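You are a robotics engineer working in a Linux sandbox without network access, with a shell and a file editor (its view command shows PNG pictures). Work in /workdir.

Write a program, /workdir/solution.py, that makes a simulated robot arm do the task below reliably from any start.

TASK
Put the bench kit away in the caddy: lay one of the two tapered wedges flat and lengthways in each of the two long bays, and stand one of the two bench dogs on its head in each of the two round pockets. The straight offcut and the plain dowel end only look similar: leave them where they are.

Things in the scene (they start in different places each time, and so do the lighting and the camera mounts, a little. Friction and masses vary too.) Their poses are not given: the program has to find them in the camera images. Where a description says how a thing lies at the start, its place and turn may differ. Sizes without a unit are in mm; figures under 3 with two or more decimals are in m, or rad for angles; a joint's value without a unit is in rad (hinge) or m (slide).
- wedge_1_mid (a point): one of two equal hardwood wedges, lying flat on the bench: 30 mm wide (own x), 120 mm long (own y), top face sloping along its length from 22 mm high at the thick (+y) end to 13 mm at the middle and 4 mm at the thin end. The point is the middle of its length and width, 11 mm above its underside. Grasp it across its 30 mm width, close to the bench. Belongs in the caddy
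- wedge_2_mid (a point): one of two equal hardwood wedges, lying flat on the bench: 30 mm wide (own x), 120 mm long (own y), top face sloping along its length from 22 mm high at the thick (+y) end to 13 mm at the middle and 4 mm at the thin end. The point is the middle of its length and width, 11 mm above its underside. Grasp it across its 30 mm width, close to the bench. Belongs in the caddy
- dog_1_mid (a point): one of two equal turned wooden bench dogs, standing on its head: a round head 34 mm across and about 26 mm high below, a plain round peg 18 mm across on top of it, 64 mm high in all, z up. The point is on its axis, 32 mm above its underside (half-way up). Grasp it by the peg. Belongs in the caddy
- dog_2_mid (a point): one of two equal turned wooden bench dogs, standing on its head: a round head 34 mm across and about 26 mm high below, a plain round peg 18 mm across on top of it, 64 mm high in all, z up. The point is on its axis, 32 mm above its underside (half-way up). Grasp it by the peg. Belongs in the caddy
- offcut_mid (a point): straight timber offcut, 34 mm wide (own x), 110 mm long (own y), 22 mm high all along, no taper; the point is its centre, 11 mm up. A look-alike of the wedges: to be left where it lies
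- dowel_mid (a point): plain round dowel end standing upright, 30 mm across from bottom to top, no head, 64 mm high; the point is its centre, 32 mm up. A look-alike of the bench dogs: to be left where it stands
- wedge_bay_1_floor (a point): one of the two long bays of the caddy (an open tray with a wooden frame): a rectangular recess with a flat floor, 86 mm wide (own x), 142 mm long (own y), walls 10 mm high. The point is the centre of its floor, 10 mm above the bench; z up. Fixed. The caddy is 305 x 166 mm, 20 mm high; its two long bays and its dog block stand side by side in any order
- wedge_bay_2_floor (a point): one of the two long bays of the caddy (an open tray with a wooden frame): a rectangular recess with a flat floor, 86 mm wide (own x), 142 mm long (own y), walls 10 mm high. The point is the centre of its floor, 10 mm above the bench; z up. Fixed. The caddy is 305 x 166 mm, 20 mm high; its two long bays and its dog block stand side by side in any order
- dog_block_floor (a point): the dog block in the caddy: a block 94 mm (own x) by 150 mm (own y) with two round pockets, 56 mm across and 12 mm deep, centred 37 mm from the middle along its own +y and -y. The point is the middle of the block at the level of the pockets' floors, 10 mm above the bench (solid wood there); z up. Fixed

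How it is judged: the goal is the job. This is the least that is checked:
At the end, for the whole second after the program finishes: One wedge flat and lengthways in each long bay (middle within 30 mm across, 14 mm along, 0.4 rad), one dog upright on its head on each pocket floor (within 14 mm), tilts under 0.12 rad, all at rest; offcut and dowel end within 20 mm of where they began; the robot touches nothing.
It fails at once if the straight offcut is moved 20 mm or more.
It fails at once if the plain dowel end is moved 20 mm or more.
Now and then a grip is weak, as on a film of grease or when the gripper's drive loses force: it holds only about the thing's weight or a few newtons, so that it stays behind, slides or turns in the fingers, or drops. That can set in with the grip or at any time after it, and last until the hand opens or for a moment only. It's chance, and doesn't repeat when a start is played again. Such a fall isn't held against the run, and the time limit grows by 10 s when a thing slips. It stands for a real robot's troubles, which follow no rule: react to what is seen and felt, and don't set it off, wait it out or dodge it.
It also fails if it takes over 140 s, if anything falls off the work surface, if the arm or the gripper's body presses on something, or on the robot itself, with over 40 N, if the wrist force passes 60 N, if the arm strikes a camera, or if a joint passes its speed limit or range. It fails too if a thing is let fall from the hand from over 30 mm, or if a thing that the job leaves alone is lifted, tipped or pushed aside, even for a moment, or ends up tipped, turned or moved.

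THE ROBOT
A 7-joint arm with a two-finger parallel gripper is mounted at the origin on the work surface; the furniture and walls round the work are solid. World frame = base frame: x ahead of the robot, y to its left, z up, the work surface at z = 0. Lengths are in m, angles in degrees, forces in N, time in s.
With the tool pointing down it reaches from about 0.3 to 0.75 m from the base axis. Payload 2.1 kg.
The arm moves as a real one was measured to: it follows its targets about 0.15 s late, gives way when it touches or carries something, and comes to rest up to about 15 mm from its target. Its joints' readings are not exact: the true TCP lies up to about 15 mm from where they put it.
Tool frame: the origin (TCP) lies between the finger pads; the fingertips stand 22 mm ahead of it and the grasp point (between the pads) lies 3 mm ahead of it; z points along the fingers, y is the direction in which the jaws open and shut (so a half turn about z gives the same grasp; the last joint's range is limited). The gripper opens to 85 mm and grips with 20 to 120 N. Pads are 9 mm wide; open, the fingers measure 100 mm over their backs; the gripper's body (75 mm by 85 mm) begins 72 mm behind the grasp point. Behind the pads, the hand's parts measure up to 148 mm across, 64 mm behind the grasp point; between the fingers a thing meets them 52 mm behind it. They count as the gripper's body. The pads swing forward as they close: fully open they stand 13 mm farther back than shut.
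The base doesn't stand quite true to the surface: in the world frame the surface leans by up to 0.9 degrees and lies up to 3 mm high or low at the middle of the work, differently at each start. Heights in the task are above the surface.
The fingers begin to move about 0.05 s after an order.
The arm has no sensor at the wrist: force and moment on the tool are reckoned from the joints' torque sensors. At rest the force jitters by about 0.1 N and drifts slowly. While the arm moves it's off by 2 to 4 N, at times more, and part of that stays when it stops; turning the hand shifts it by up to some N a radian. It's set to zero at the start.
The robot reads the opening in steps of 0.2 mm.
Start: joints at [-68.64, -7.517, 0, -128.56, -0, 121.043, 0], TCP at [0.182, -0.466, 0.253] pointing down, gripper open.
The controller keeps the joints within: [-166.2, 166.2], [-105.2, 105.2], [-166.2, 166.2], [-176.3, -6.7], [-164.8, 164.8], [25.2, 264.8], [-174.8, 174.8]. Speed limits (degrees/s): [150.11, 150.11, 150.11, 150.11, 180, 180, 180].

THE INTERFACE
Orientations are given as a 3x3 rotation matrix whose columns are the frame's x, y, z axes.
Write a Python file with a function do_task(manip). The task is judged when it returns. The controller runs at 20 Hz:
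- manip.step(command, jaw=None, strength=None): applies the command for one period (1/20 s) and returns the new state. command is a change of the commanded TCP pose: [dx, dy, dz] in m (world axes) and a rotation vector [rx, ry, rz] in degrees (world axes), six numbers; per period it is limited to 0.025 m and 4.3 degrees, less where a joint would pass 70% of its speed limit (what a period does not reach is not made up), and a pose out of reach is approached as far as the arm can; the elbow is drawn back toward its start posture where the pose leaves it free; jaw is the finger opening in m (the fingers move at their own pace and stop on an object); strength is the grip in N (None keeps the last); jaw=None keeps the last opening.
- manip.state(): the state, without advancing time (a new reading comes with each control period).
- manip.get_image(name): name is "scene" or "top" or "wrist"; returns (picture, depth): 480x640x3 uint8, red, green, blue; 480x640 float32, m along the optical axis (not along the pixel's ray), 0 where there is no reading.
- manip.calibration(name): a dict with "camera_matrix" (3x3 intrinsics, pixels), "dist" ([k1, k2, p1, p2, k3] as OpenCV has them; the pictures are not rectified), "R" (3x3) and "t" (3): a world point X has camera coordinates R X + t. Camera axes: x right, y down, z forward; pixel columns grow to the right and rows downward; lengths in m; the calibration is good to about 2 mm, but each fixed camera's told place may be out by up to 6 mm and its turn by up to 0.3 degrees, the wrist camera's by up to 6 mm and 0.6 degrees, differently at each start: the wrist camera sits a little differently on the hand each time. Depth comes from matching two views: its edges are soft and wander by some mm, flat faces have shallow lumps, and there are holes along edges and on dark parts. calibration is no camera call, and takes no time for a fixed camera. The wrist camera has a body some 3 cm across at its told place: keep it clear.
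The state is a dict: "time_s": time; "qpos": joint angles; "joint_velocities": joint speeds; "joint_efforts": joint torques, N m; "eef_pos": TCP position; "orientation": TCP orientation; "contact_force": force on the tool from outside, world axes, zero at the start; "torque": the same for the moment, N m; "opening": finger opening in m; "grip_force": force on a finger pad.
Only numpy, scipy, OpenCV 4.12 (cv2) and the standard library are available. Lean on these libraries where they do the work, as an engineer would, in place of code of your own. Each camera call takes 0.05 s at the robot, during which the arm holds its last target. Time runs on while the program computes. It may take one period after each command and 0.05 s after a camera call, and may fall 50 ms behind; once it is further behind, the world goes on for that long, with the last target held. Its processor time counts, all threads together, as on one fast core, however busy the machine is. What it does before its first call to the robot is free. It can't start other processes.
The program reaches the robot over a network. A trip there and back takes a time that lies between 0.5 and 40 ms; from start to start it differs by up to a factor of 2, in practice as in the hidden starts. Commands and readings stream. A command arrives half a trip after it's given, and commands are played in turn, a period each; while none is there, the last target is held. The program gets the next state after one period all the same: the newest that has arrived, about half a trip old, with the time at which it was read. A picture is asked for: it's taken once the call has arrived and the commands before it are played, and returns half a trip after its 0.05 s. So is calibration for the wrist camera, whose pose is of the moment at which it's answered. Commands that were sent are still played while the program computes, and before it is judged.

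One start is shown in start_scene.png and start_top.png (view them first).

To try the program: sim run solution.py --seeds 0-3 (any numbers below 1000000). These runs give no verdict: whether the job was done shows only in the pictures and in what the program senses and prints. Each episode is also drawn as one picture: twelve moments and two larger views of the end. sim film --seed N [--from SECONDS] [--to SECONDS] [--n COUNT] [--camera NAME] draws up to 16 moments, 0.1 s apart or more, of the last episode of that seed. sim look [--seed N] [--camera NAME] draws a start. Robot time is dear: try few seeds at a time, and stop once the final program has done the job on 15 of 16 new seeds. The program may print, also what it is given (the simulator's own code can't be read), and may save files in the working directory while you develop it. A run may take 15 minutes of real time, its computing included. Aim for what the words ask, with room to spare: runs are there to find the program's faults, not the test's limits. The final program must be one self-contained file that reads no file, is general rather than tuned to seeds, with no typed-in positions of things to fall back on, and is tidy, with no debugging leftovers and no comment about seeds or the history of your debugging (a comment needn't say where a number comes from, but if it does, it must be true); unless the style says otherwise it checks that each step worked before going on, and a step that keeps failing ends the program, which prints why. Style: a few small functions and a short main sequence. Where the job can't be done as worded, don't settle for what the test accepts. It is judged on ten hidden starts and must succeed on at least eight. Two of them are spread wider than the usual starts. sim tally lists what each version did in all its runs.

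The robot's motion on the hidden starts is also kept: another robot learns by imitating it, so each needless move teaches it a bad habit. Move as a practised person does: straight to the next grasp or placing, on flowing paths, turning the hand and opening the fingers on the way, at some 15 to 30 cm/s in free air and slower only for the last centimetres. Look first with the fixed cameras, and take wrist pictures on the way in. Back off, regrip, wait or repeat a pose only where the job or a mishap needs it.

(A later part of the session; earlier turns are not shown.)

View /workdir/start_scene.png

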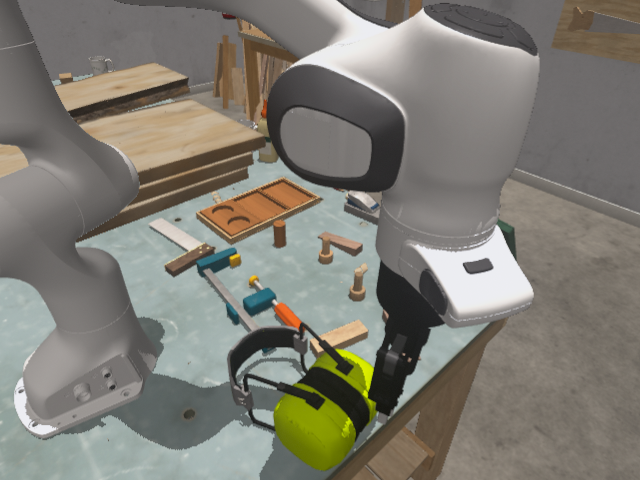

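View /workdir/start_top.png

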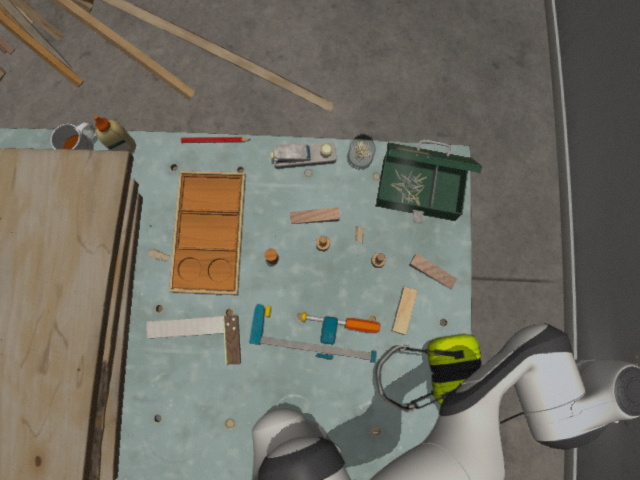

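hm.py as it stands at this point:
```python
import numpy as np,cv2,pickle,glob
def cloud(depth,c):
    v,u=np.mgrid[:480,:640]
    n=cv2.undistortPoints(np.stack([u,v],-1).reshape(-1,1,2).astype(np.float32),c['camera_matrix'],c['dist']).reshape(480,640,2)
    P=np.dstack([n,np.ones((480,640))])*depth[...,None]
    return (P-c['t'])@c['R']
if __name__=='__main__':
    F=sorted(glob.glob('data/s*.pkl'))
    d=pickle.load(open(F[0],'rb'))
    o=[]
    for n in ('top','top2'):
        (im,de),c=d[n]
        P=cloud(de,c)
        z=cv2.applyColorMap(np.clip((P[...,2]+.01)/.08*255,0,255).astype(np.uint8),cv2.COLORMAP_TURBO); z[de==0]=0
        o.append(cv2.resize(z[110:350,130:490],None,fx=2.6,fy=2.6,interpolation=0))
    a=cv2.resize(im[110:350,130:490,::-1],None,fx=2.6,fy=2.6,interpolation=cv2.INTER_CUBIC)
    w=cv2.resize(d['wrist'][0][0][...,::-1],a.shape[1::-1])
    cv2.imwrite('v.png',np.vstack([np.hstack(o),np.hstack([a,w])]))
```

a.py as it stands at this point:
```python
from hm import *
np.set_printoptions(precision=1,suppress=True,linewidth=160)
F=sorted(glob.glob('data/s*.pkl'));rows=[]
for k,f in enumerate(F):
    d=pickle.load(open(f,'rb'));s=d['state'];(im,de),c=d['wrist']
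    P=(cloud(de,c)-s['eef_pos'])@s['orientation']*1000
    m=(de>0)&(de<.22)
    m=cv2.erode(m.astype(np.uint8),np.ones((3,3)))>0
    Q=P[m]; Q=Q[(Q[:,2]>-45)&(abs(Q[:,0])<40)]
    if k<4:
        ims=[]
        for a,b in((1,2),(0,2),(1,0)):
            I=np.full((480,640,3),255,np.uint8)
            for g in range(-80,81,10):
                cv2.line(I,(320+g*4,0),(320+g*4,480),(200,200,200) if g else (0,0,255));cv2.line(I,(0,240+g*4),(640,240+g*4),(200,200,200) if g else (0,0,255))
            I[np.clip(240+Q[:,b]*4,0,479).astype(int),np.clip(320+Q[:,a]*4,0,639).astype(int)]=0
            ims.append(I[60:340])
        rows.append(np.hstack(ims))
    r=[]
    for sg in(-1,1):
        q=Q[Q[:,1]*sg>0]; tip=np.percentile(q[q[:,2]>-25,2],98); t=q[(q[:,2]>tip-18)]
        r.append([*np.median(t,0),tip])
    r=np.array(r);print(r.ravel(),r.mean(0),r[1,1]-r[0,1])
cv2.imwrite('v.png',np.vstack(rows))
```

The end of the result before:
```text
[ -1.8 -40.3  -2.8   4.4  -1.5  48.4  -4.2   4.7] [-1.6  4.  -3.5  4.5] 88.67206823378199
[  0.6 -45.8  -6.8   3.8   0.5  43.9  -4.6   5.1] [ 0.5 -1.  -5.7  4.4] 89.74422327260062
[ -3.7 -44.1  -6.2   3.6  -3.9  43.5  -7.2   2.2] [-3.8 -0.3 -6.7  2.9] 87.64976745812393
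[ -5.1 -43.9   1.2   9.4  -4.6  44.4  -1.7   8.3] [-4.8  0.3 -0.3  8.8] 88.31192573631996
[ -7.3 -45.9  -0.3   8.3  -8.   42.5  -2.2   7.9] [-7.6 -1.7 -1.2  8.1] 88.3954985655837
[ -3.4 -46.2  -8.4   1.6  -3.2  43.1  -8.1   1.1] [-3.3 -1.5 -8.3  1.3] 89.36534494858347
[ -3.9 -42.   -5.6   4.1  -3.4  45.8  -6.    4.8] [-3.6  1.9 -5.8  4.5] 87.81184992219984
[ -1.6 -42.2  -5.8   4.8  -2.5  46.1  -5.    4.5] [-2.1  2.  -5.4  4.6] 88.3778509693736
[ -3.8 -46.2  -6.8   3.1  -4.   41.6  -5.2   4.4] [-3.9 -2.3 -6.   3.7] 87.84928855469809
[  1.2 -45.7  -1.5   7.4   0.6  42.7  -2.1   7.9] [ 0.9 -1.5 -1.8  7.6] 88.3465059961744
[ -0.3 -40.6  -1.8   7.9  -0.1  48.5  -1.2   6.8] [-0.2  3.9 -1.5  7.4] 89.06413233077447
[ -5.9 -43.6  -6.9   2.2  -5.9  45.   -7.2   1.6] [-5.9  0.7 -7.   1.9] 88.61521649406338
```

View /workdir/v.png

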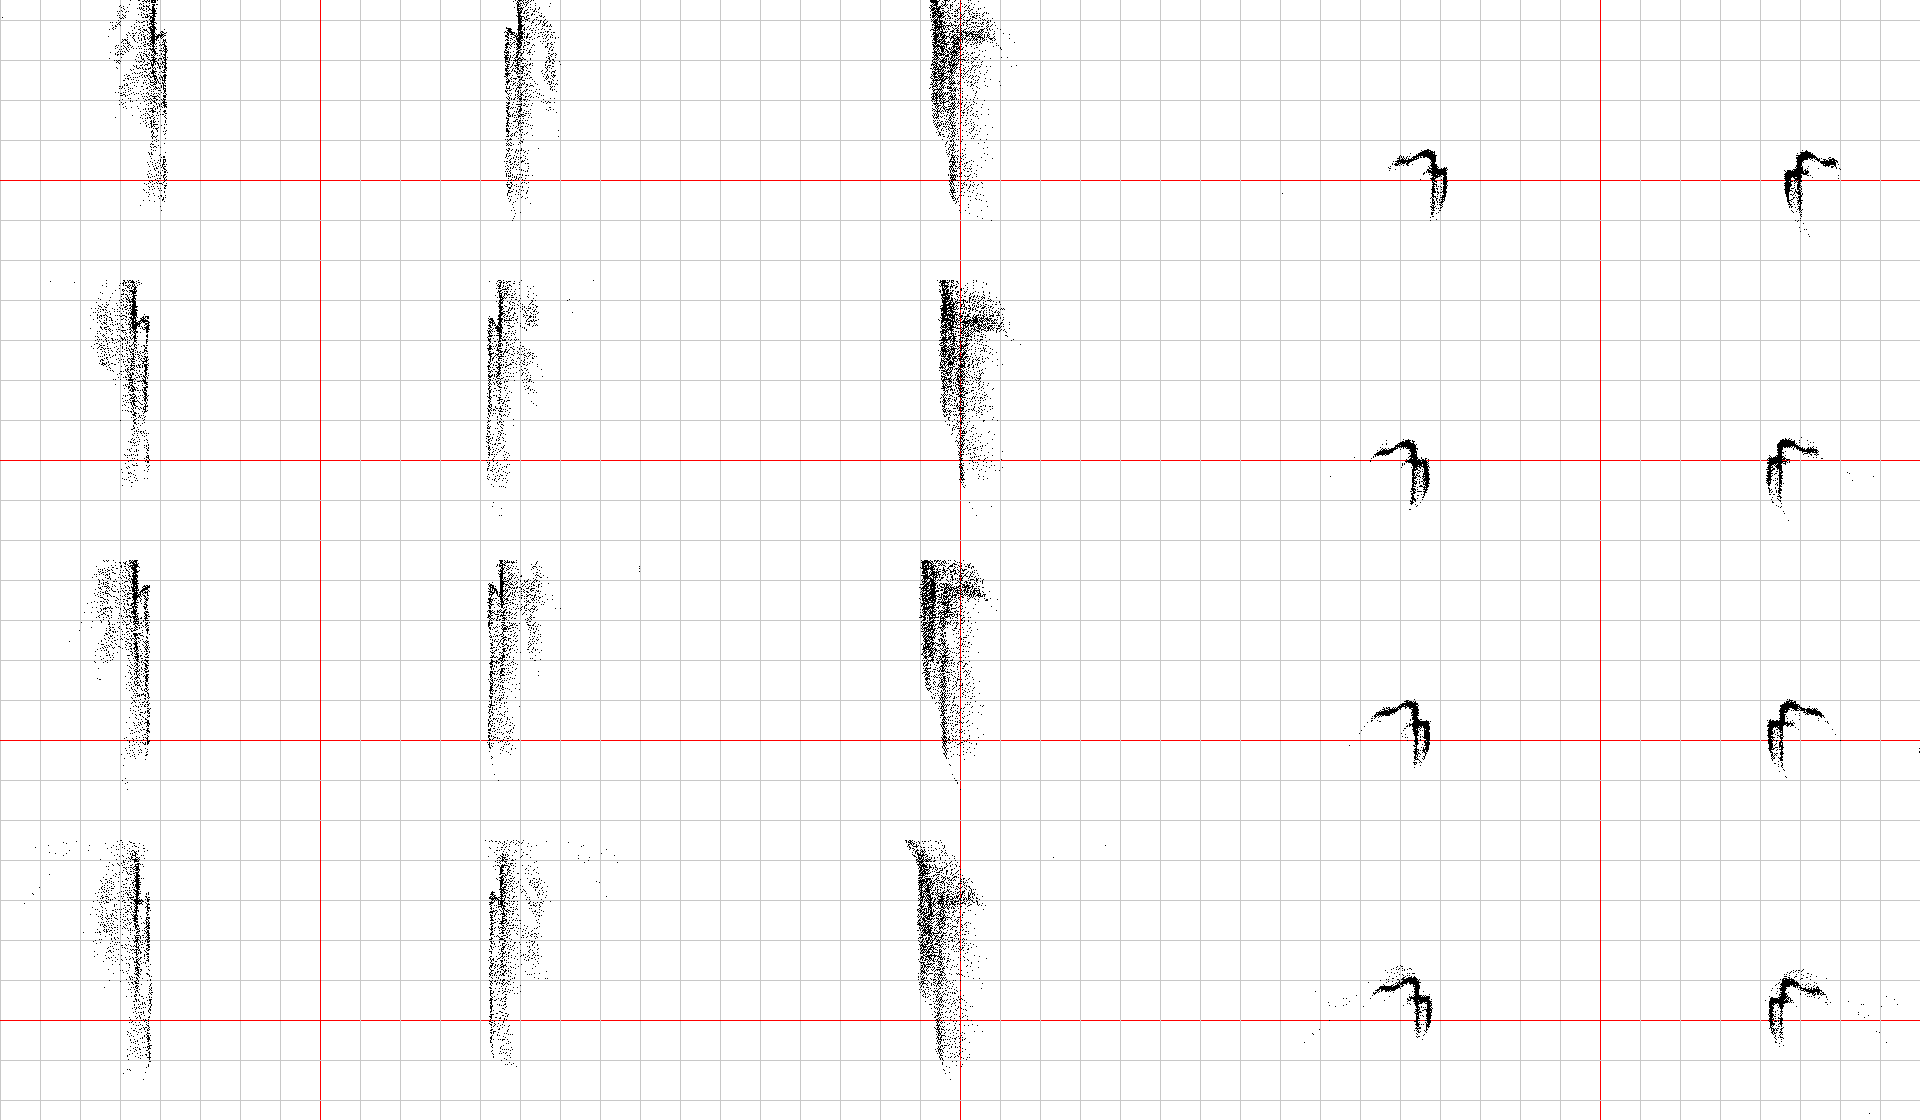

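```bash
cd /workdir; cat > probe.py <<'E'
import numpy as np, pickle, time
from scipy.spatial.transform import Rotation as Ro
def do_task(m):
    s=m.state(); p=s['eef_pos'].copy(); yaw=[np.degrees(np.arctan2(s['orientation'][1,0],s['orientation'][0,0]))]
    L=[];I=[]
    def st(d,r=0,**k):
        p[:]+=d; yaw[0]+=r
        s=m.step([*d,0,0,r],**k); L.append((p.copy(),yaw[0],s)); 
    def pic():
        a=m.state(); im=m.get_image('wrist'); b=m.state(); I.append((im,a,b,len(L)))
    def go(q,y,T,pics=(),hold=0,**k):
        p0=p.copy();y0=yaw[0];n=int(T*20)
        for i in range(1,n+1):
            u=i/n;u=u**3*(10-15*u+6*u*u)
            st(p0+(np.array(q)-p0)*u-p,y0+(y-y0)*u-yaw[0],**k)
            if i in pics: pic()
        for i in range(hold): st(np.zeros(3))
    c=m.calibration('wrist');s0=m.state()
    go([.5,-.15,.22],0,2.2,hold=15,jaw=.05);pic()
    go([.5,-.1,.13],0,1,pics=(10,14),hold=15);pic()
    go([.55,.2,.13],90,2,hold=15,jaw=.03);pic()
    go([.55,.2,.09],90,.6,hold=15,jaw=0);pic()
    go([.553,.2,.09],90,.2,hold=10,jaw=.085)
    go([.556,.2,.09],90,.2,hold=10)
    go([.556,.203,.09],90,.2,hold=10)
    go([.556,.203,.087],90,.2,hold=10);pic()
    go([.556,.1,.13],90,1,pics=(6,10,14),hold=15);pic()
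    pickle.dump((L,I,c,s0),open('/workdir/data/probe.pkl','wb'))
E
sim run probe.py --seeds 2; cat > a.py <<'E'
from hm import *
np.set_printoptions(precision=1,suppress=True,linewidth=160)
L,I,c,s0=pickle.load(open('data/probe.pkl','rb'))
for i,(p,y,s) in enumerate(L):
    R=s['orientation']
    if i%2==0 or i<6: print(i,round(s['time_s'],3),p*1000,(s['eef_pos']-p)*1000,round(np.degrees(np.arctan2(R[1,0],R[0,0]))-y,1),np.degrees(R[:2,2]),s['contact_force'],round(s['opening']*1000,1))
for im,a,b,n in I: print(n,a['time_s'],b['time_s'],L[n][2]['time_s'] if n<len(L) else 0)
E
python3 a.py
```

```text
seed 2: ran (15.23 s)
  peaks (forces smoothed over 0.04 s; joint_speed as a share of its limit): {'wrist_N': 1.33, 'joint_speed': 0.27}
seed 2 drawn, picture: /workdir/pics/film_14_2.png
1 run
0 0.05 [ 182.1 -465.6  252.2] [-0.1 -0.   0. ] -0.0 [-0.   0.1] [ 0.   0.1 -0.1] 85.5
1 0.1 [ 182.4 -465.3  252.2] [-0.3 -0.3  0. ] -0.1 [-0.   0.1] [ 0.  -0.2 -0.4] 79.5
2 0.15 [ 183.  -464.7  252.1] [-0.9 -0.9  0.1] -0.2 [-0.   0.1] [-0.1 -0.1 -0.2] 72.1
3 0.2 [ 184.2 -463.5  252. ] [-2.1 -2.1  0.2] -0.4 [-0.   0.1] [-0.1 -0.2 -0.4] 64.5
4 0.25 [ 186.  -461.7  251.8] [-3.9 -3.9  0.4] -0.8 [-0.   0.1] [-0.1 -0.3 -0.2] 56.9
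5 0.3 [ 188.6 -459.1  251.5] [-6.3 -6.3  0.6] -1.4 [-0.   0.1] [-0.5 -0.3 -0.1] 50.6
6 0.35 [ 192.  -455.7  251.2] [-8.8 -9.3  0.9] -2.0 [-0.1  0.1] [-0.8 -0.9  0. ] 50.1
8 0.45 [ 201.6 -446.2  250.2] [-13.8 -15.9   0.7] -3.4 [-0.2  0.2] [-1.5 -0.8  0.8] 50.1
10 0.55 [ 215.  -432.9  248.9] [-17.9 -22.7  -0.3] -5.0 [-0.4  0.5] [-1.8 -2.   0.9] 50.1
12 0.65 [ 232.1 -416.   247.1] [-21.9 -28.7  -1.2] -6.5 [-0.6  0.7] [-0.5 -1.2 -0.3] 50.1
14 0.75 [ 252.4 -395.8  245.1] [-26.1 -33.6  -0.9] -7.8 [-1.   0.9] [-0.7 -2.5 -0.5] 50.1
16 0.85 [ 275.6 -372.8  242.7] [-29.9 -36.7   0.1] -9.0 [-1.3  1. ] [-2.  -1.6  0.1] 50.1
18 0.95 [ 300.9 -347.6  240.2] [-33.  -37.9   1.3] -9.9 [-1.5  1.1] [-1.2 -1.1  0.6] 50.1
20 1.05 [ 327.5 -321.2  237.5] [-35.4 -37.7   2.4] -10.5 [-1.6  1.1] [-0.2 -1.7  0.6] 50.1
22 1.15 [ 354.6 -294.4  234.7] [-36.6 -37.    3.1] -10.9 [-1.7  0.9] [-1.  -1.6  0.3] 50.1
24 1.25 [ 381.2 -267.9  232. ] [-36.9 -35.4   3.5] -10.9 [-1.6  0.6] [0.2 0.2 0.1] 50.1
26 1.35 [ 406.5 -242.8  229.5] [-37.3 -32.5   4.7] -10.6 [-1.5  0.2] [-0.1 -0.3  0.2] 50.1
28 1.45 [ 429.7 -219.8  227.1] [-37.5 -28.4   5.2] -10.0 [-1.2 -0.3] [-0.  -0.6 -0. ] 50.1
30 1.55 [ 450.1 -199.6  225.1] [-36.8 -23.5   4.6] -9.2 [-0.9 -0.6] [-0.6 -0.2 -0.2] 50.1
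32 1.65 [ 467.1 -182.7  223.3] [-33.4 -18.3   4.4] -8.2 [-0.5 -0.6] [-0.9  0.2  0.1] 50.1
34 1.75 [ 480.5 -169.4  222. ] [-28.2 -13.1   4.1] -7.0 [-0.2 -0.3] [-0.9  0.  -1. ] 50.1
36 1.85 [ 490.1 -159.9  221. ] [-22.3  -7.7   3.2] -5.7 [-0.1  0.1] [-0.5  0.6 -1.1] 50.1
38 1.95 [ 496.1 -153.9  220.4] [-16.5  -3.4   1.9] -4.4 [-0.1  0.4] [-0.4  1.6 -0.4] 50.1
40 2.05 [ 499.1 -150.9  220.1] [-11.1   0.3   0.4] -3.2 [-0.2  0.5] [-0.1  0.2 -0.1] 50.1
42 2.15 [ 500. -150.  220.] [-6.7  3.3 -0.6] -2.1 [-0.2  0.5] [-1.1  0.4 -0.1] 50.1
44 2.25 [ 500. -150.  220.] [-4.3  4.6 -1.1] -1.5 [-0.2  0.5] [-1.8  0.9  0.4] 50.1
46 2.35 [ 500. -150.  220.] [-3.9  4.  -1. ] -1.3 [-0.2  0.5] [-1.8  1.2  0.6] 50.1
48 2.45 [ 500. -150.  220.] [-4.1  3.2 -0.8] -1.2 [-0.2  0.5] [-1.3  1.3  0.4] 50.1
50 2.55 [ 500. -150.  220.] [-4.1  3.  -0.8] -1.2 [-0.2  0.5] [-1.2  1.4 -0.1] 50.1
52 2.65 [ 500. -150.  220.] [-4.   3.3 -0.7] -1.1 [-0.2  0.5] [-1.   1.3  0. ] 50.1
54 2.75 [ 500. -150.  220.] [-4.   3.5 -0.7] -1.1 [-0.2  0.5] [-0.9  1.3  0.3] 50.1
56 2.85 [ 500. -150.  220.] [-3.9  3.5 -0.6] -1.1 [-0.2  0.5] [-1.   1.2  0.3] 50.1
58 2.95 [ 500. -150.  220.] [-4.   3.4 -0.6] -1.1 [-0.1  0.5] [-1.   1.1  0.2] 50.1
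60 3.108 [ 500.  -149.6  219.2] [-4.   3.   0.3] -1.1 [-0.1  0.5] [-0.9  1.1  0.2] 50.1
62 3.208 [ 500.  -147.1  214.8] [-3.9  0.7  4.7] -1.0 [-0.1  0.5] [-0.9  0.8  0.2] 50.1
64 3.308 [ 500.  -141.8  205.3] [-3.8 -3.4 13.1] -0.9 [-0.2  0.6] [-0.6 -0.   1.5] 50.1
66 3.408 [ 500.  -134.1  191.4] [-3.9 -7.3 22.1] -0.5 [-0.6  0.8] [0.8 0.3 2.4] 50.1
68 3.508 [ 500. -125.  175.] [-3.7 -9.6 27.2] 0.2 [-0.9  1. ] [ 0.3 -1.   2.3] 50.1
70 3.658 [ 500.  -115.9  158.6] [-4.2 -5.6 18.9] 0.9 [-1.2  1.3] [-0.3  1.   0. ] 50.1
72 3.758 [ 500.  -108.2  144.7] [-3.9 -6.8 19.9] 1.0 [-1.2  1.3] [-1.   0.4  1.9] 50.1
74 3.908 [ 500.  -102.9  135.2] [-4.1 -1.7 11. ] 1.0 [-1.2  1.2] [-0.2  1.5  1. ] 50.1
76 4.008 [ 500.  -100.4  130.8] [-3.8  0.2  7.5] 1.0 [-1.2  1.2] [0.4 0.9 1.2] 50.1
78 4.108 [ 500. -100.  130.] [-3.5  2.6  2.6] 1.0 [-1.1  1.2] [0.8 0.8 1.5] 50.1
80 4.208 [ 500. -100.  130.] [-3.3  3.6 -0. ] 1.0 [-1.1  1.1] [-0.2  0.9  1.8] 50.1
82 4.308 [ 500. -100.  130.] [-2.9  3.1 -0.2] 0.9 [-1.   1.1] [0.3 0.9 1.9] 50.1
84 4.408 [ 500. -100.  130.] [-2.9  2.5 -0.2] 0.9 [-1.   1.1] [0.9 1.2 2.1] 50.1
86 4.508 [ 500. -100.  130.] [-2.9  2.3 -0.2] 0.9 [-1.  1.] [0.8 1.6 2. ] 50.1
88 4.608 [ 500. -100.  130.] [-2.9  2.4 -0.3] 0.9 [-1.  1.] [0.9 1.5 2.2] 50.1
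90 4.708 [ 500. -100.  130.] [-2.9  2.4 -0.3] 0.9 [-1.  1.] [0.9 1.5 2.3] 50.1
92 4.808 [ 500. -100.  130.] [-2.9  2.3 -0.4] 0.9 [-1.   0.9] [1.1 1.7 2. ] 50.1
94 4.967 [ 500. -100.  130.] [-2.9  2.1 -0.4] 0.9 [-1.   0.9] [1.3 1.6 2.2] 50.1
96 5.067 [500.2 -98.9 130. ] [-3.1  1.  -0.5] 0.6 [-1.   0.9] [1.  1.5 2. ] 36.6
98 5.167 [500.8 -95.2 130. ] [-3.6 -2.3 -0.5] -0.5 [-1.   0.9] [1.2 1.1 2. ] 30.1
100 5.267 [502.  -87.8 130. ] [-4.4 -7.4 -0.5] -2.4 [-1.   0.8] [ 0.6 -0.2  1.4] 29.9
102 5.367 [503.9 -76.3 130. ] [ -5.3 -13.1  -0.5] -5.2 [-1.   0.8] [-0.8  0.1  1.3] 29.9
104 5.467 [506.6 -60.5 130. ] [ -6.2 -19.1  -0.5] -8.0 [-1.1  0.8] [-0.8 -0.8  0.3] 29.9
106 5.567 [509.9 -40.7 130. ] [ -7.4 -24.8  -0.4] -10.4 [-1.1  0.7] [-0.7 -0.2  0.5] 29.9
108 5.667 [513.8 -17.4 130. ] [ -8.9 -29.4  -0.3] -12.6 [-1.   0.7] [-0.3 -0.6  0.1] 29.9
110 5.767 [518.1   8.4 130. ] [-11.1 -32.6   0. ] -14.3 [-0.9  0.7] [-0.5 -1.   0.6] 29.9
112 5.867 [522.7  36.  130. ] [-13.6 -34.7   0.9] -15.5 [-0.8  0.6] [-1.1 -0.7  0.2] 29.9
114 5.967 [527.3  64.  130. ] [-14.8 -35.5   2.3] -16.2 [-0.5  0.5] [-1.3  0.9  0.2] 29.9
116 6.067 [531.9  91.6 130. ] [-15.  -35.1   3.2] -16.3 [-0.2  0.5] [-1.7  0.6 -0.1] 29.9
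118 6.167 [536.2 117.4 130. ] [-14.5 -33.2   3.4] -15.9 [0.1 0.5] [-1.5  0.5  0. ] 29.9
120 6.267 [540.1 140.7 130. ] [-13.4 -29.7   3. ] -14.8 [0.4 0.6] [-1.5 -0.3 -0.8] 29.9
122 6.367 [543.4 160.5 130. ] [-11.6 -25.    2.4] -13.2 [0.7 0.8] [-2.3  0.8 -0.6] 29.9
124 6.467 [546.1 176.3 130. ] [ -9.3 -19.2   1.7] -11.3 [1. 1.] [-3.8  1.1 -0.4] 29.9
126 6.567 [548.  187.8 130. ] [ -7.4 -13.3   0.9] -9.1 [1.2 1.1] [-2.8  1.  -0.3] 29.9
128 6.667 [549.2 195.2 130. ] [-5.8 -7.7  0.2] -6.8 [1.1 1.1] [-2.7  1.1 -0.2] 29.9
130 6.767 [549.8 198.9 130. ] [-4.4 -2.3 -0.2] -4.7 [1.  1.1] [-1.2  0.9 -0.7] 29.9
132 6.867 [550. 200. 130.] [-3.3  2.1 -0.5] -2.9 [0.9 1.2] [-2.1  1.1  0.4] 29.9
134 6.967 [550. 200. 130.] [-2.5  3.9 -0.8] -1.8 [0.8 1.1] [-2.5  1.   0.2] 29.9
136 7.067 [550. 200. 130.] [-1.9  3.1 -1. ] -1.4 [0.8 1. ] [-3.   0.9  0.3] 29.9
138 7.167 [550. 200. 130.] [-1.3  2.  -1.3] -1.1 [0.8 0.8] [-3.1  1.6  0.5] 29.9
140 7.267 [550. 200. 130.] [-1.1  1.5 -1.5] -1.0 [0.9 0.7] [-3.8  2.1  0.8] 29.9
142 7.367 [550. 200. 130.] [-0.9  1.4 -1.7] -0.9 [0.9 0.5] [-3.8  2.5  0.7] 29.9
144 7.467 [550. 200. 130.] [-0.6  1.1 -1.9] -0.8 [1.  0.4] [-3.8  2.6  0.6] 29.9
146 7.567 [550. 200. 130.] [-0.3  0.7 -2. ] -0.8 [1.  0.3] [-4.2  2.6  0.7] 29.9
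148 7.667 [550. 200. 130.] [-0.   0.2 -2.2] -0.7 [1.  0.1] [-3.9  2.5  0.4] 29.9
150 7.817 [550.  200.  128.6] [ 0.3 -0.2 -0.9] -0.6 [ 1.1 -0. ] [-3.9  2.7  0.2] 24.1
152 7.917 [550.  200.  121.6] [ 0.3 -0.4  5.8] -0.6 [ 1.1 -0.1] [-3.9  2.4  0.4] 9.1
154 8.017 [550. 200. 110.] [-0.1 -1.  15.8] -0.6 [ 1.  -0.3] [-2.9  1.9  1.8] 0.0
156 8.117 [550.  200.   98.4] [-2.4 -1.8 20.5] -0.6 [ 0.4 -0.5] [-2.4  2.4  2.6] 0.0
158 8.217 [550.  200.   91.4] [-5.9 -2.8 15.6] -0.6 [-0.6 -0.8] [-2.7  1.8  1.1] 0.0
160 8.317 [550. 200.  90.] [-6.8 -2.6  4.8] -0.6 [-1.  -0.7] [-2.4  1.4 -0.1] 0.0
162 8.417 [550. 200.  90.] [-6.6 -2.5 -2.9] -0.6 [-1.1 -0.7] [-1.9  1.3 -0.1] 0.0
164 8.517 [550. 200.  90.] [-5.9 -2.7 -4.1] -0.6 [-1.  -0.7] [-2.1  1.1  0.6] 0.0
166 8.617 [550. 200.  90.] [-4.6 -2.2 -3.2] -0.6 [-0.8 -0.8] [-2.7  0.7 -0. ] 0.0
168 8.717 [550. 200.  90.] [-4.1 -1.9 -2.9] -0.5 [-0.8 -0.8] [-2.7  0.7 -0.3] 0.0
170 8.817 [550. 200.  90.] [-4.1 -1.9 -3. ] -0.5 [-0.8 -0.8] [-2.4  0.5 -0.3] 0.0
172 8.917 [550. 200.  90.] [-4.2 -2.  -3.2] -0.5 [-0.8 -0.8] [-2.3  0.5 -0.2] 0.0
174 9.017 [550. 200.  90.] [-4.2 -2.1 -3.3] -0.5 [-0.8 -0.8] [-2.3  0.7 -0.1] 0.0
176 9.175 [550.3 200.   90. ] [-4.5 -2.  -3.4] -0.5 [-0.8 -0.8] [-2.2  0.7 -0.1] 0.0
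178 9.275 [552.7 200.   90. ] [-6.8 -2.  -3.4] -0.5 [-0.8 -0.8] [-2.2  0.7 -0.3] 13.4
180 9.375 [553. 200.  90.] [-6.1 -2.1 -2.8] -0.5 [-0.7 -0.8] [-2.8  1.2 -0.1] 28.4
182 9.475 [553. 200.  90.] [-4.8 -2.4 -2. ] -0.5 [-0.6 -0.8] [-3.   0.8 -0.1] 43.3
184 9.575 [553. 200.  90.] [-4.3 -2.5 -1.7] -0.6 [-0.6 -0.8] [-3.4  0.5 -0.1] 58.5
186 9.675 [553. 200.  90.] [-4.5 -2.4 -1.9] -0.5 [-0.6 -0.8] [-3.4  0.9  0.2] 73.4
188 9.775 [553. 200.  90.] [-4.6 -2.2 -2. ] -0.5 [-0.6 -0.8] [-3.1  0.7  0. ] 84.8
190 9.875 [553.3 200.   90. ] [-4.9 -2.2 -2. ] -0.5 [-0.6 -0.8] [-3.2  0.6 -0.2] 85.0
192 9.975 [555.7 200.   90. ] [-7.3 -2.3 -2.1] -0.5 [-0.6 -0.8] [-3.1  0.5 -0.2] 85.0
194 10.075 [556. 200.  90.] [-6.6 -2.5 -1.5] -0.5 [-0.6 -0.8] [-3.3  0.9 -0.7] 85.0
196 10.175 [556. 200.  90.] [-5.3 -2.7 -0.6] -0.6 [-0.4 -0.7] [-3.1  0.9 -0.8] 85.0
198 10.275 [556. 200.  90.] [-4.9 -2.8 -0.4] -0.6 [-0.4 -0.7] [-3.2  0.8 -1.1] 85.0
200 10.375 [556. 200.  90.] [-5.  -2.6 -0.4] -0.6 [-0.4 -0.7] [-3.2  0.7 -0.9] 85.0
202 10.475 [556. 200.  90.] [-5.1 -2.4 -0.5] -0.5 [-0.4 -0.7] [-3.1  0.5 -1.2] 85.0
204 10.575 [556.  200.3  90. ] [-5.1 -2.7 -0.5] -0.5 [-0.4 -0.7] [-3.   0.5 -0.9] 85.0
206 10.675 [556.  202.7  90. ] [-5.2 -5.1 -0.6] -0.5 [-0.4 -0.7] [-2.8  0.4 -0.9] 85.0
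208 10.775 [556. 203.  90.] [-5.3 -4.4 -0.4] -0.5 [-0.4 -0.7] [-2.6  0.  -0.8] 85.0
210 10.875 [556. 203.  90.] [-5.5 -2.6 -0.2] -0.4 [-0.4 -0.7] [-2.8 -0.4 -1.1] 85.0
212 10.975 [556. 203.  90.] [-5.6 -2.  -0.1] -0.4 [-0.4 -0.7] [-2.3 -0.8 -0.9] 85.0
214 11.075 [556. 203.  90.] [-5.5 -2.4 -0.2] -0.4 [-0.4 -0.7] [-2.2 -0.6 -0.9] 85.0
216 11.175 [556. 203.  90.] [-5.4 -2.8 -0.2] -0.5 [-0.4 -0.7] [-2.2 -0.2 -0.7] 85.0
218 11.275 [556.  203.   89.7] [-5.4 -2.8  0.1] -0.5 [-0.4 -0.7] [-2.4 -0.  -0.4] 85.0
220 11.375 [556.  203.   87.3] [-5.4 -2.7  2.5] -0.5 [-0.4 -0.7] [-2.4 -0.3 -0.5] 85.0
222 11.475 [556. 203.  87.] [-5.6 -2.7  2.3] -0.5 [-0.4 -0.7] [-2.4 -0.5 -0.1] 85.0
224 11.575 [556. 203.  87.] [-6.1 -2.9  1.1] -0.5 [-0.5 -0.8] [-2.2  0.1 -0.3] 85.0
226 11.675 [556. 203.  87.] [-6.4 -3.   0.3] -0.5 [-0.6 -0.8] [-2.3  0.1 -0.1] 85.0
228 11.775 [556. 203.  87.] [-6.4 -3.   0.2] -0.5 [-0.6 -0.8] [-1.9  0.3  0.1] 85.0
230 11.875 [556. 203.  87.] [-6.4 -3.   0.2] -0.5 [-0.6 -0.8] [-1.8  0.2  0.1] 85.0
232 12.025 [556.  202.9  87. ] [-6.4 -2.9  0.2] -0.5 [-0.6 -0.8] [-1.8  0.2  0.1] 85.0
234 12.125 [556.  200.3  88.1] [-6.4 -0.3 -0.9] -0.5 [-0.6 -0.8] [-1.9  0.2  0.1] 85.0
236 12.225 [556.  192.3  91.5] [-6.1  6.8 -4.2] -0.5 [-0.6 -0.8] [-2.1  1.  -0.1] 85.0
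238 12.375 [556.  178.8  97.1] [-3.1 12.4 -9.6] -0.5 [-0.6 -0.9] [-2.3  2.3 -0.2] 85.0
240 12.475 [556.  161.1 104.5] [  0.5  22.  -15. ] -0.6 [-0.4 -1. ] [-3.3  2.8 -1.1] 85.0
242 12.633 [556.  141.9 112.5] [  8.5  19.5 -14.2] -0.6 [ 0.3 -0.9] [-3.2  1.2 -0.2] 85.0
244 12.733 [556.  124.2 119.9] [ 10.5  22.  -15.2] -0.7 [ 0.7 -0.8] [-1.9  2.3 -0.4] 85.0
246 12.883 [556.  110.7 125.5] [  9.8  13.2 -11.2] -0.7 [ 0.7 -0.8] [-2.7  2.2 -0.6] 85.0
248 12.983 [556.  102.7 128.9] [ 9.   9.3 -8.6] -0.8 [ 0.7 -0.8] [-2.4  1.9 -0.5] 85.0
250 13.083 [556.  100.1 130. ] [ 7.9  4.6 -5.8] -0.7 [ 0.7 -0.8] [-1.9  2.  -0.9] 85.0
252 13.183 [556. 100. 130.] [ 7.1  0.4 -3.7] -0.6 [ 0.7 -0.7] [-2.7  1.6 -0.4] 85.0
254 13.283 [556. 100. 130.] [ 6.5 -0.4 -3.3] -0.6 [ 0.7 -0.7] [-2.6  2.4 -0.3] 85.0
256 13.383 [556. 100. 130.] [ 6.  -0.4 -3.7] -0.6 [ 0.7 -0.7] [-2.6  1.9 -0.2] 85.0
258 13.483 [556. 100. 130.] [ 5.8 -0.5 -3.9] -0.6 [ 0.6 -0.7] [-2.6  1.6 -0.1] 85.0
260 13.583 [556. 100. 130.] [ 5.8 -0.5 -3.9] -0.6 [ 0.6 -0.7] [-2.6  1.4 -0. ] 85.0
262 13.683 [556. 100. 130.] [ 5.8 -0.5 -3.9] -0.6 [ 0.6 -0.7] [-2.4  1.6 -0.1] 85.0
264 13.783 [556. 100. 130.] [ 5.8 -0.5 -3.9] -0.6 [ 0.6 -0.7] [-2.3  1.7 -0.3] 85.0
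266 13.883 [556. 100. 130.] [ 5.8 -0.5 -3.9] -0.6 [ 0.6 -0.7] [-2.3  1.8 -0.4] 85.0
59 2.95 3.0083 3.0583
69 3.5083 3.5583 3.6083
73 3.7583 3.8083 3.8583
94 4.8583 4.9167 4.9667
149 7.6667 7.7167 7.7667
176 9.0667 9.125 9.175
232 11.925 11.975 12.025
238 12.275 12.325 12.375
242 12.525 12.5833 12.6333
246 12.7833 12.8333 12.8833
267 13.8833 13.9333 0
```

```bash
cd /workdir; cat > a.py <<'E'
from hm import *
L,I,c,s0=pickle.load(open('data/probe.pkl','rb'))
R0=s0['orientation'].T@c['R'].T; t0=s0['orientation'].T@(-c['R'].T@c['t']-s0['eef_pos'])
o=[];o2=[]
for k in (0,3,4,5):
    (im,de),a,b,n=I[k]
    R=b['orientation']@R0; t=b['eef_pos']+b['orientation']@t0
    P=cloud(de,dict(c,R=R.T,t=-R.T@t))
    z=cv2.applyColorMap(np.clip((P[...,2]+.015)/.08*255,0,255).astype(np.uint8),cv2.COLORMAP_TURBO); z[de==0]=0
    o.append(im[...,::-1]);o2.append(z)
cv2.imwrite('v.png',np.vstack([np.hstack(o),np.hstack(o2)]))
E
python3 a.py
```

View /workdir/v.png

View /workdir/pics/film_14_2.png

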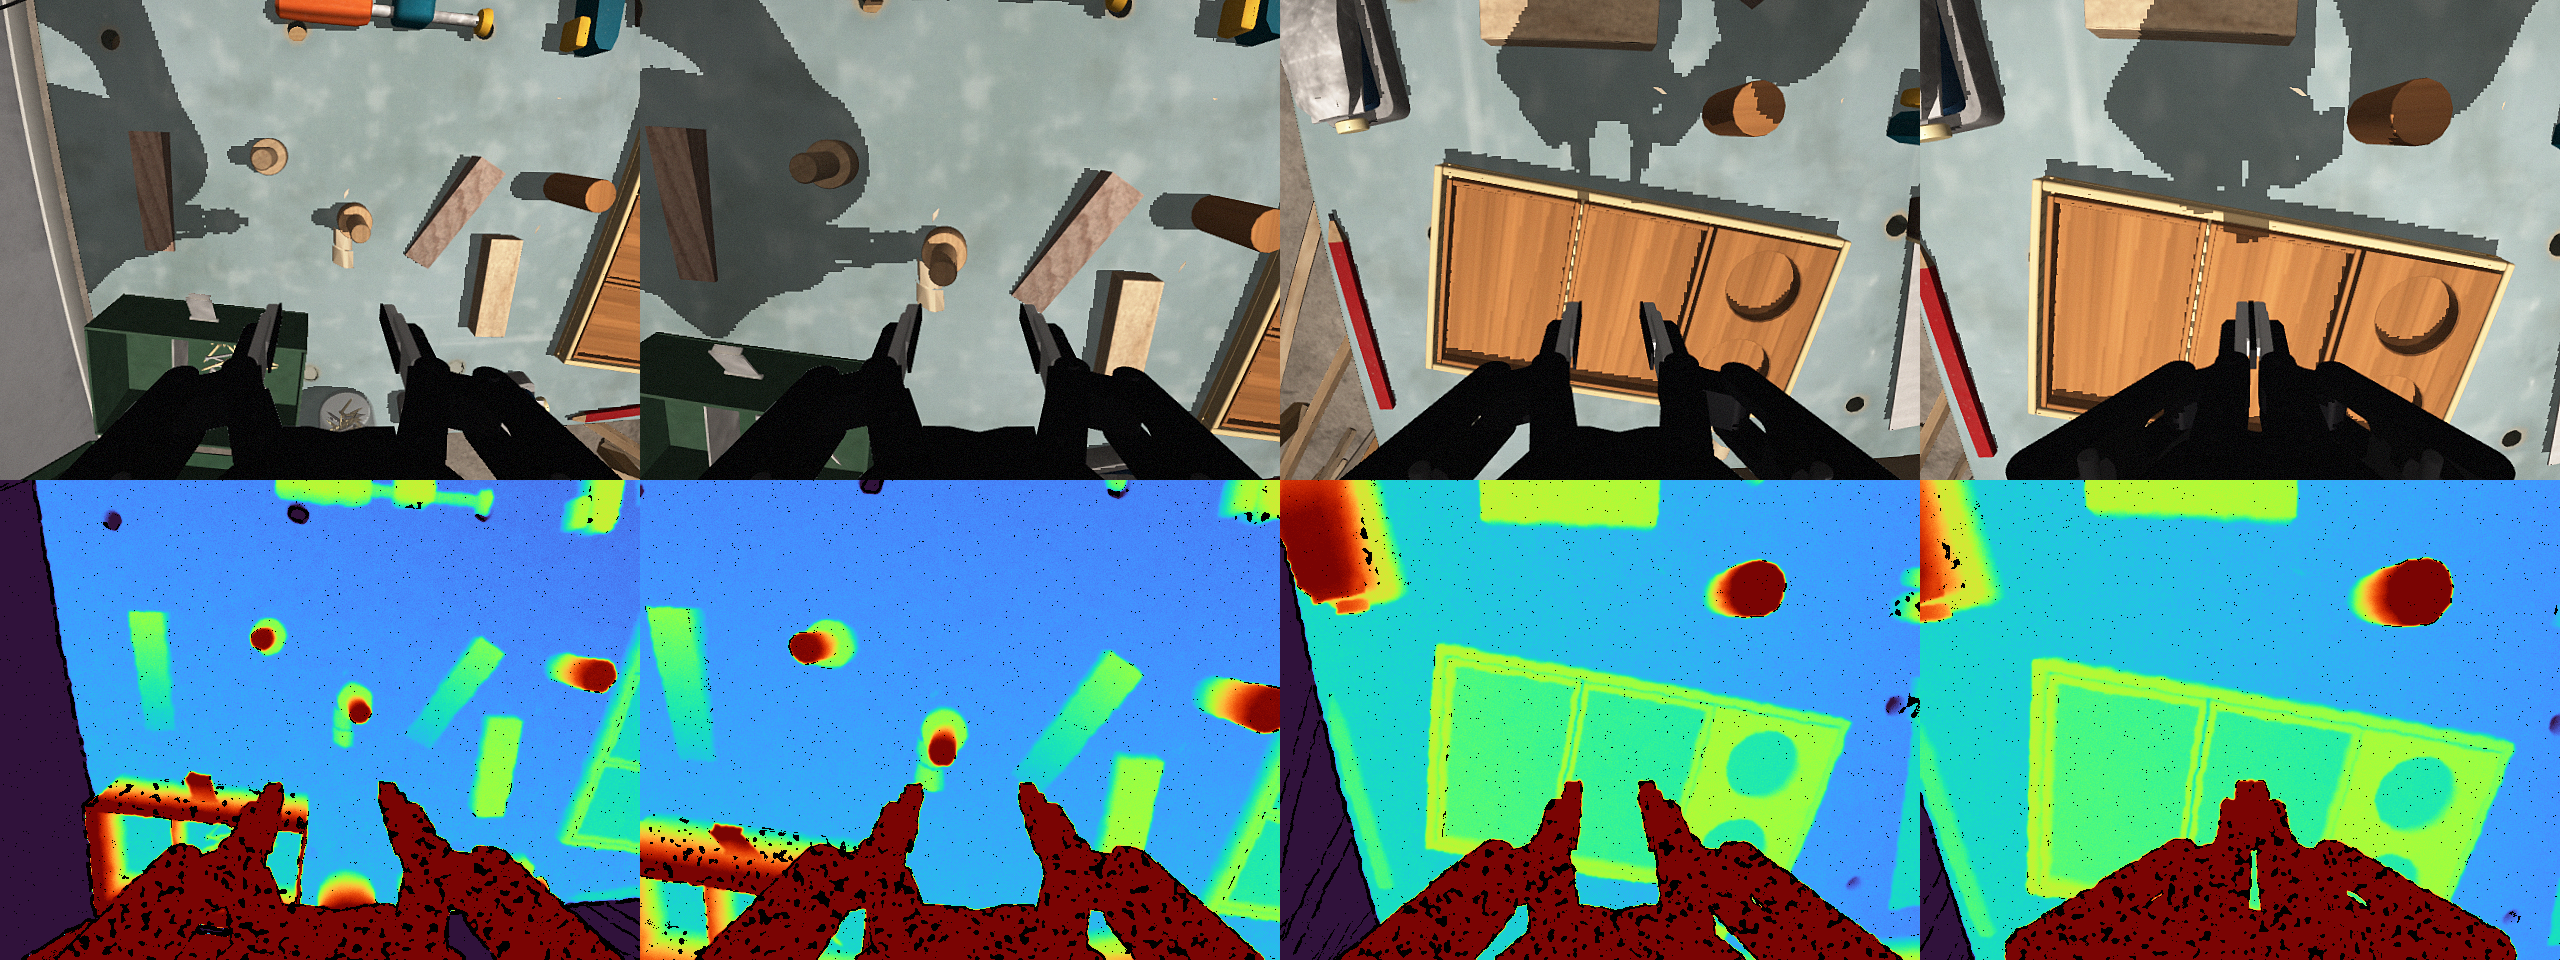

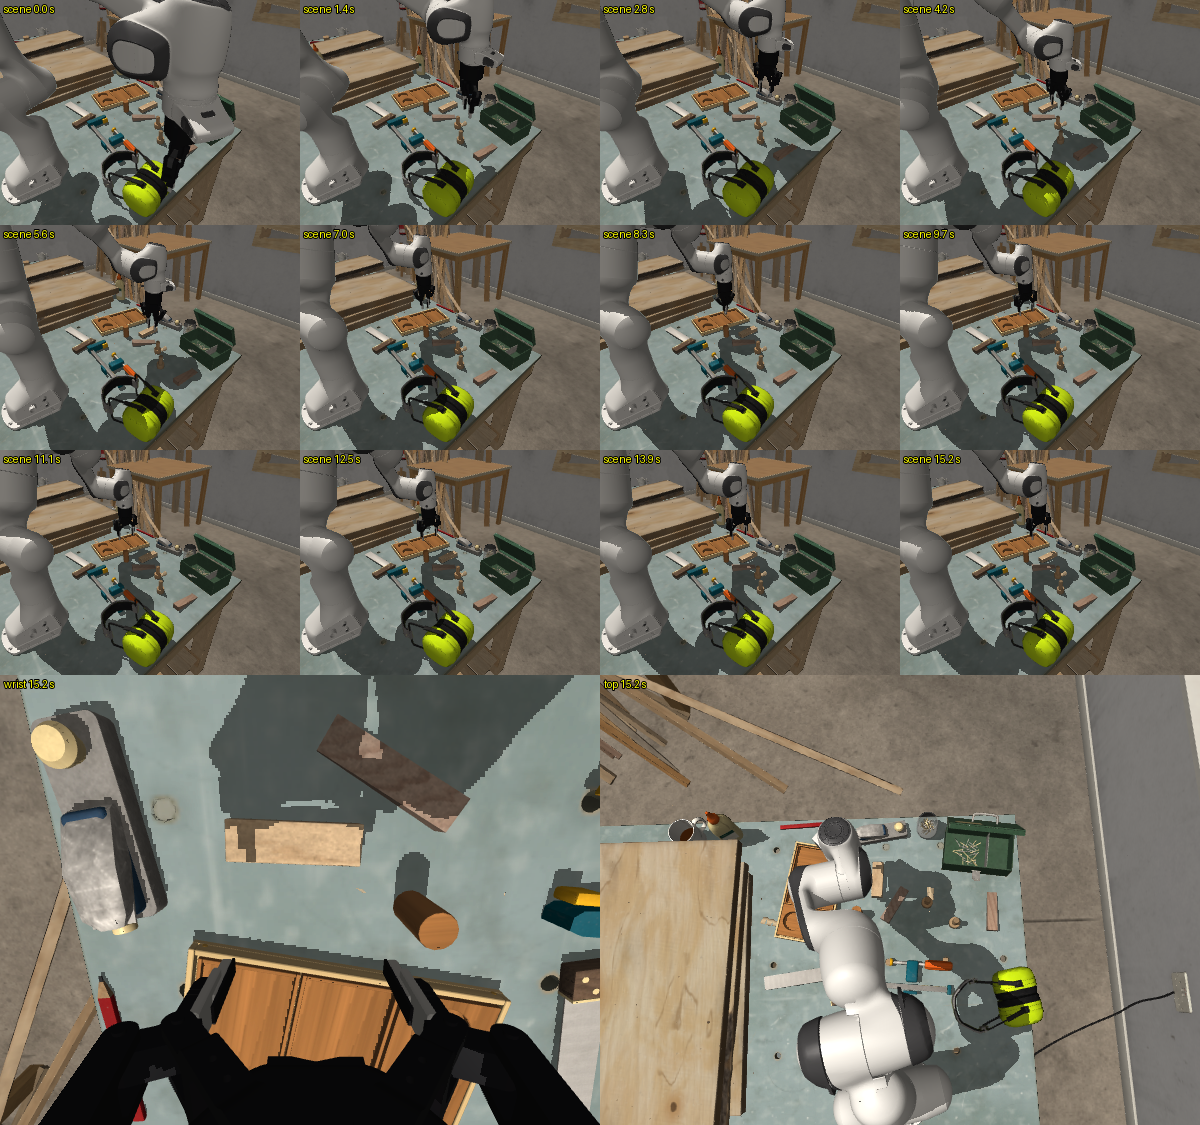

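```bash
cd /workdir; cat > a.py <<'E'
from hm import *
np.set_printoptions(precision=1,suppress=True,linewidth=160)
L,I,c,s0=pickle.load(open('data/probe.pkl','rb'))
R0=s0['orientation'].T@c['R'].T; t0=s0['orientation'].T@(-c['R'].T@c['t']-s0['eef_pos'])
def cl(k,w):
    (im,de),a,b,n=I[k]; b=(a,b)[w]
    R=b['orientation']@R0; t=b['eef_pos']+b['orientation']@t0
    return cloud(de,dict(c,R=R.T,t=-R.T@t))[(de>.19)]
for k in range(11):
    r=[]
    for w in (0,1):
        P=cl(k,w); q=P[(P[:,2]>.058)&(P[:,2]<.08)&(np.linalg.norm(P[:,:2]-[.48,.11],axis=1)<.06)]
        if len(q): q=q[q[:,2]>np.percentile(q[:,2],90)-.003]; r.append(q.mean(0)*1000)
    print(k,r)
P=cl(4,1); B=P[abs(P[:,2])<.012]
for i in range(6):
    A=np.c_[B[:,:2],np.ones(len(B))];pl=np.linalg.lstsq(A,B[:,2])[0];B=B[abs(A@pl-B[:,2])<.006/(i+1)+.0005]
print(np.degrees(pl[:2]),pl[2])
h=P[:,2]-P[:,:2]@pl[:2]-pl[2]
H=np.zeros((500,400));ij=((P[:,:2]-[.35,.05])*1000).astype(int);ok=(ij>=0).all(1)&(ij<[500,400]).all(1);H[ij[ok,0],ij[ok,1]]=h[ok]
a=cv2.applyColorMap(np.clip(H/.03*255,0,255).astype(np.uint8),cv2.COLORMAP_TURBO)
print(np.histogram(h*1000,np.arange(5,26))[0])
d=pickle.load(open(sorted(glob.glob('data/s*.pkl'))[0],'rb'));(im,de),c=d['top'];P=cloud(de,c)[de>0]
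H=np.full((400,600),-.1);ij=((P[:,:2]-[0,-.6])*500).astype(int);ok=(ij>=0).all(1)&(ij<[400,600]).all(1);np.maximum.at(H,(ij[ok,0],ij[ok,1]),P[ok,2])
H=cv2.dilate(H,np.ones((2,2)))
b=cv2.applyColorMap(np.clip(H/.2*255,0,255).astype(np.uint8),cv2.COLORMAP_TURBO)
for g in range(0,600,50): b[g%400,::3]=255;b[::3,g]=255
cv2.imwrite('v.png',np.hstack([cv2.resize(a,(640,800)),cv2.resize(b[::-1,::-1],(1200,800))]))
print(H[225,450:600:3]*1000); print(H[300:390:2,190]*1000);print(H[100:170:2,150]*1000)
E
python3 a.py
```

View /workdir/v.png

```text
0 [array([468.3,  93.6,  63.3]), array([468.3,  93.6,  63.3])]
1 [array([468.2,  94.4,  63.2]), array([464.9, 100.6,  58. ])]
2 [array([468.3,  95.5,  63.9]), array([468.8,  99.7,  58.4])]
3 [array([468.5,  94.3,  64.4]), array([468.4,  94.3,  64.3])]
4 [array([469.5, 105.7,  67.3]), array([469.6, 105.3,  67.3])]
5 []
6 []
7 []
8 []
9 [array([468. , 104.2,  66.9]), array([467.7,  96.7,  70.2])]
10 [array([467.7, 103.5,  66.7]), array([467.7, 103.5,  66.7])]
[1.2 0.2] -0.007220038659939649
[ 1125  1674  1757  3572 18086 16863  3388  1296  1398  1605  1634  1715  2031  3350  5161  4192  7579  8084  2155   402]
[  -2.5    0.3   -6.    -5.1    1.4    2.4    2.4   -1.6    1.6    1.5    0.9   -1.4    5.4    3.4   10.4   13.1   11.5 -100.     4.9    5.2    5.3    2.7
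    4.5   30.    76.    97.2  123.2  116.9  124.1  122.5  123.7  124.3  120.   118.8  121.6  119.7  122.1  125.8  120.9  117.4  123.   122.9  120.9  121.1
  123.7  118.2  122.9  119.2  120.2  118.4]
[-100.    16.5    8.7    9.9   15.2   12.3    8.3   10.9    5.6    9.2   11.    10.5   10.1   10.9  197.4  195.4  191.8  184.5  177.1  173.1  169.6  154.4
    0.2  143.2   47.4  124.  -100.  -100.   105.1 -100.    80.8   79.  -100.  -100.  -100.  -100.  -100.  -100.     7.9 -100.  -100.  -100.  -100.  -100.
 -100. ]
[584.4 588.9 592.2 594.1 594.  593.1 591.2 589.8 586.9 578.8 567.9 555.3 106.6 109.9 110.2 105.6 100.5  92.5  50.6  27.6   8.2   2.6   4.1   7.9  -0.8   0.6
  -1.9  -0.9  -1.3   2.6   3.8   6.9   1.3   5.7  12.5]
```

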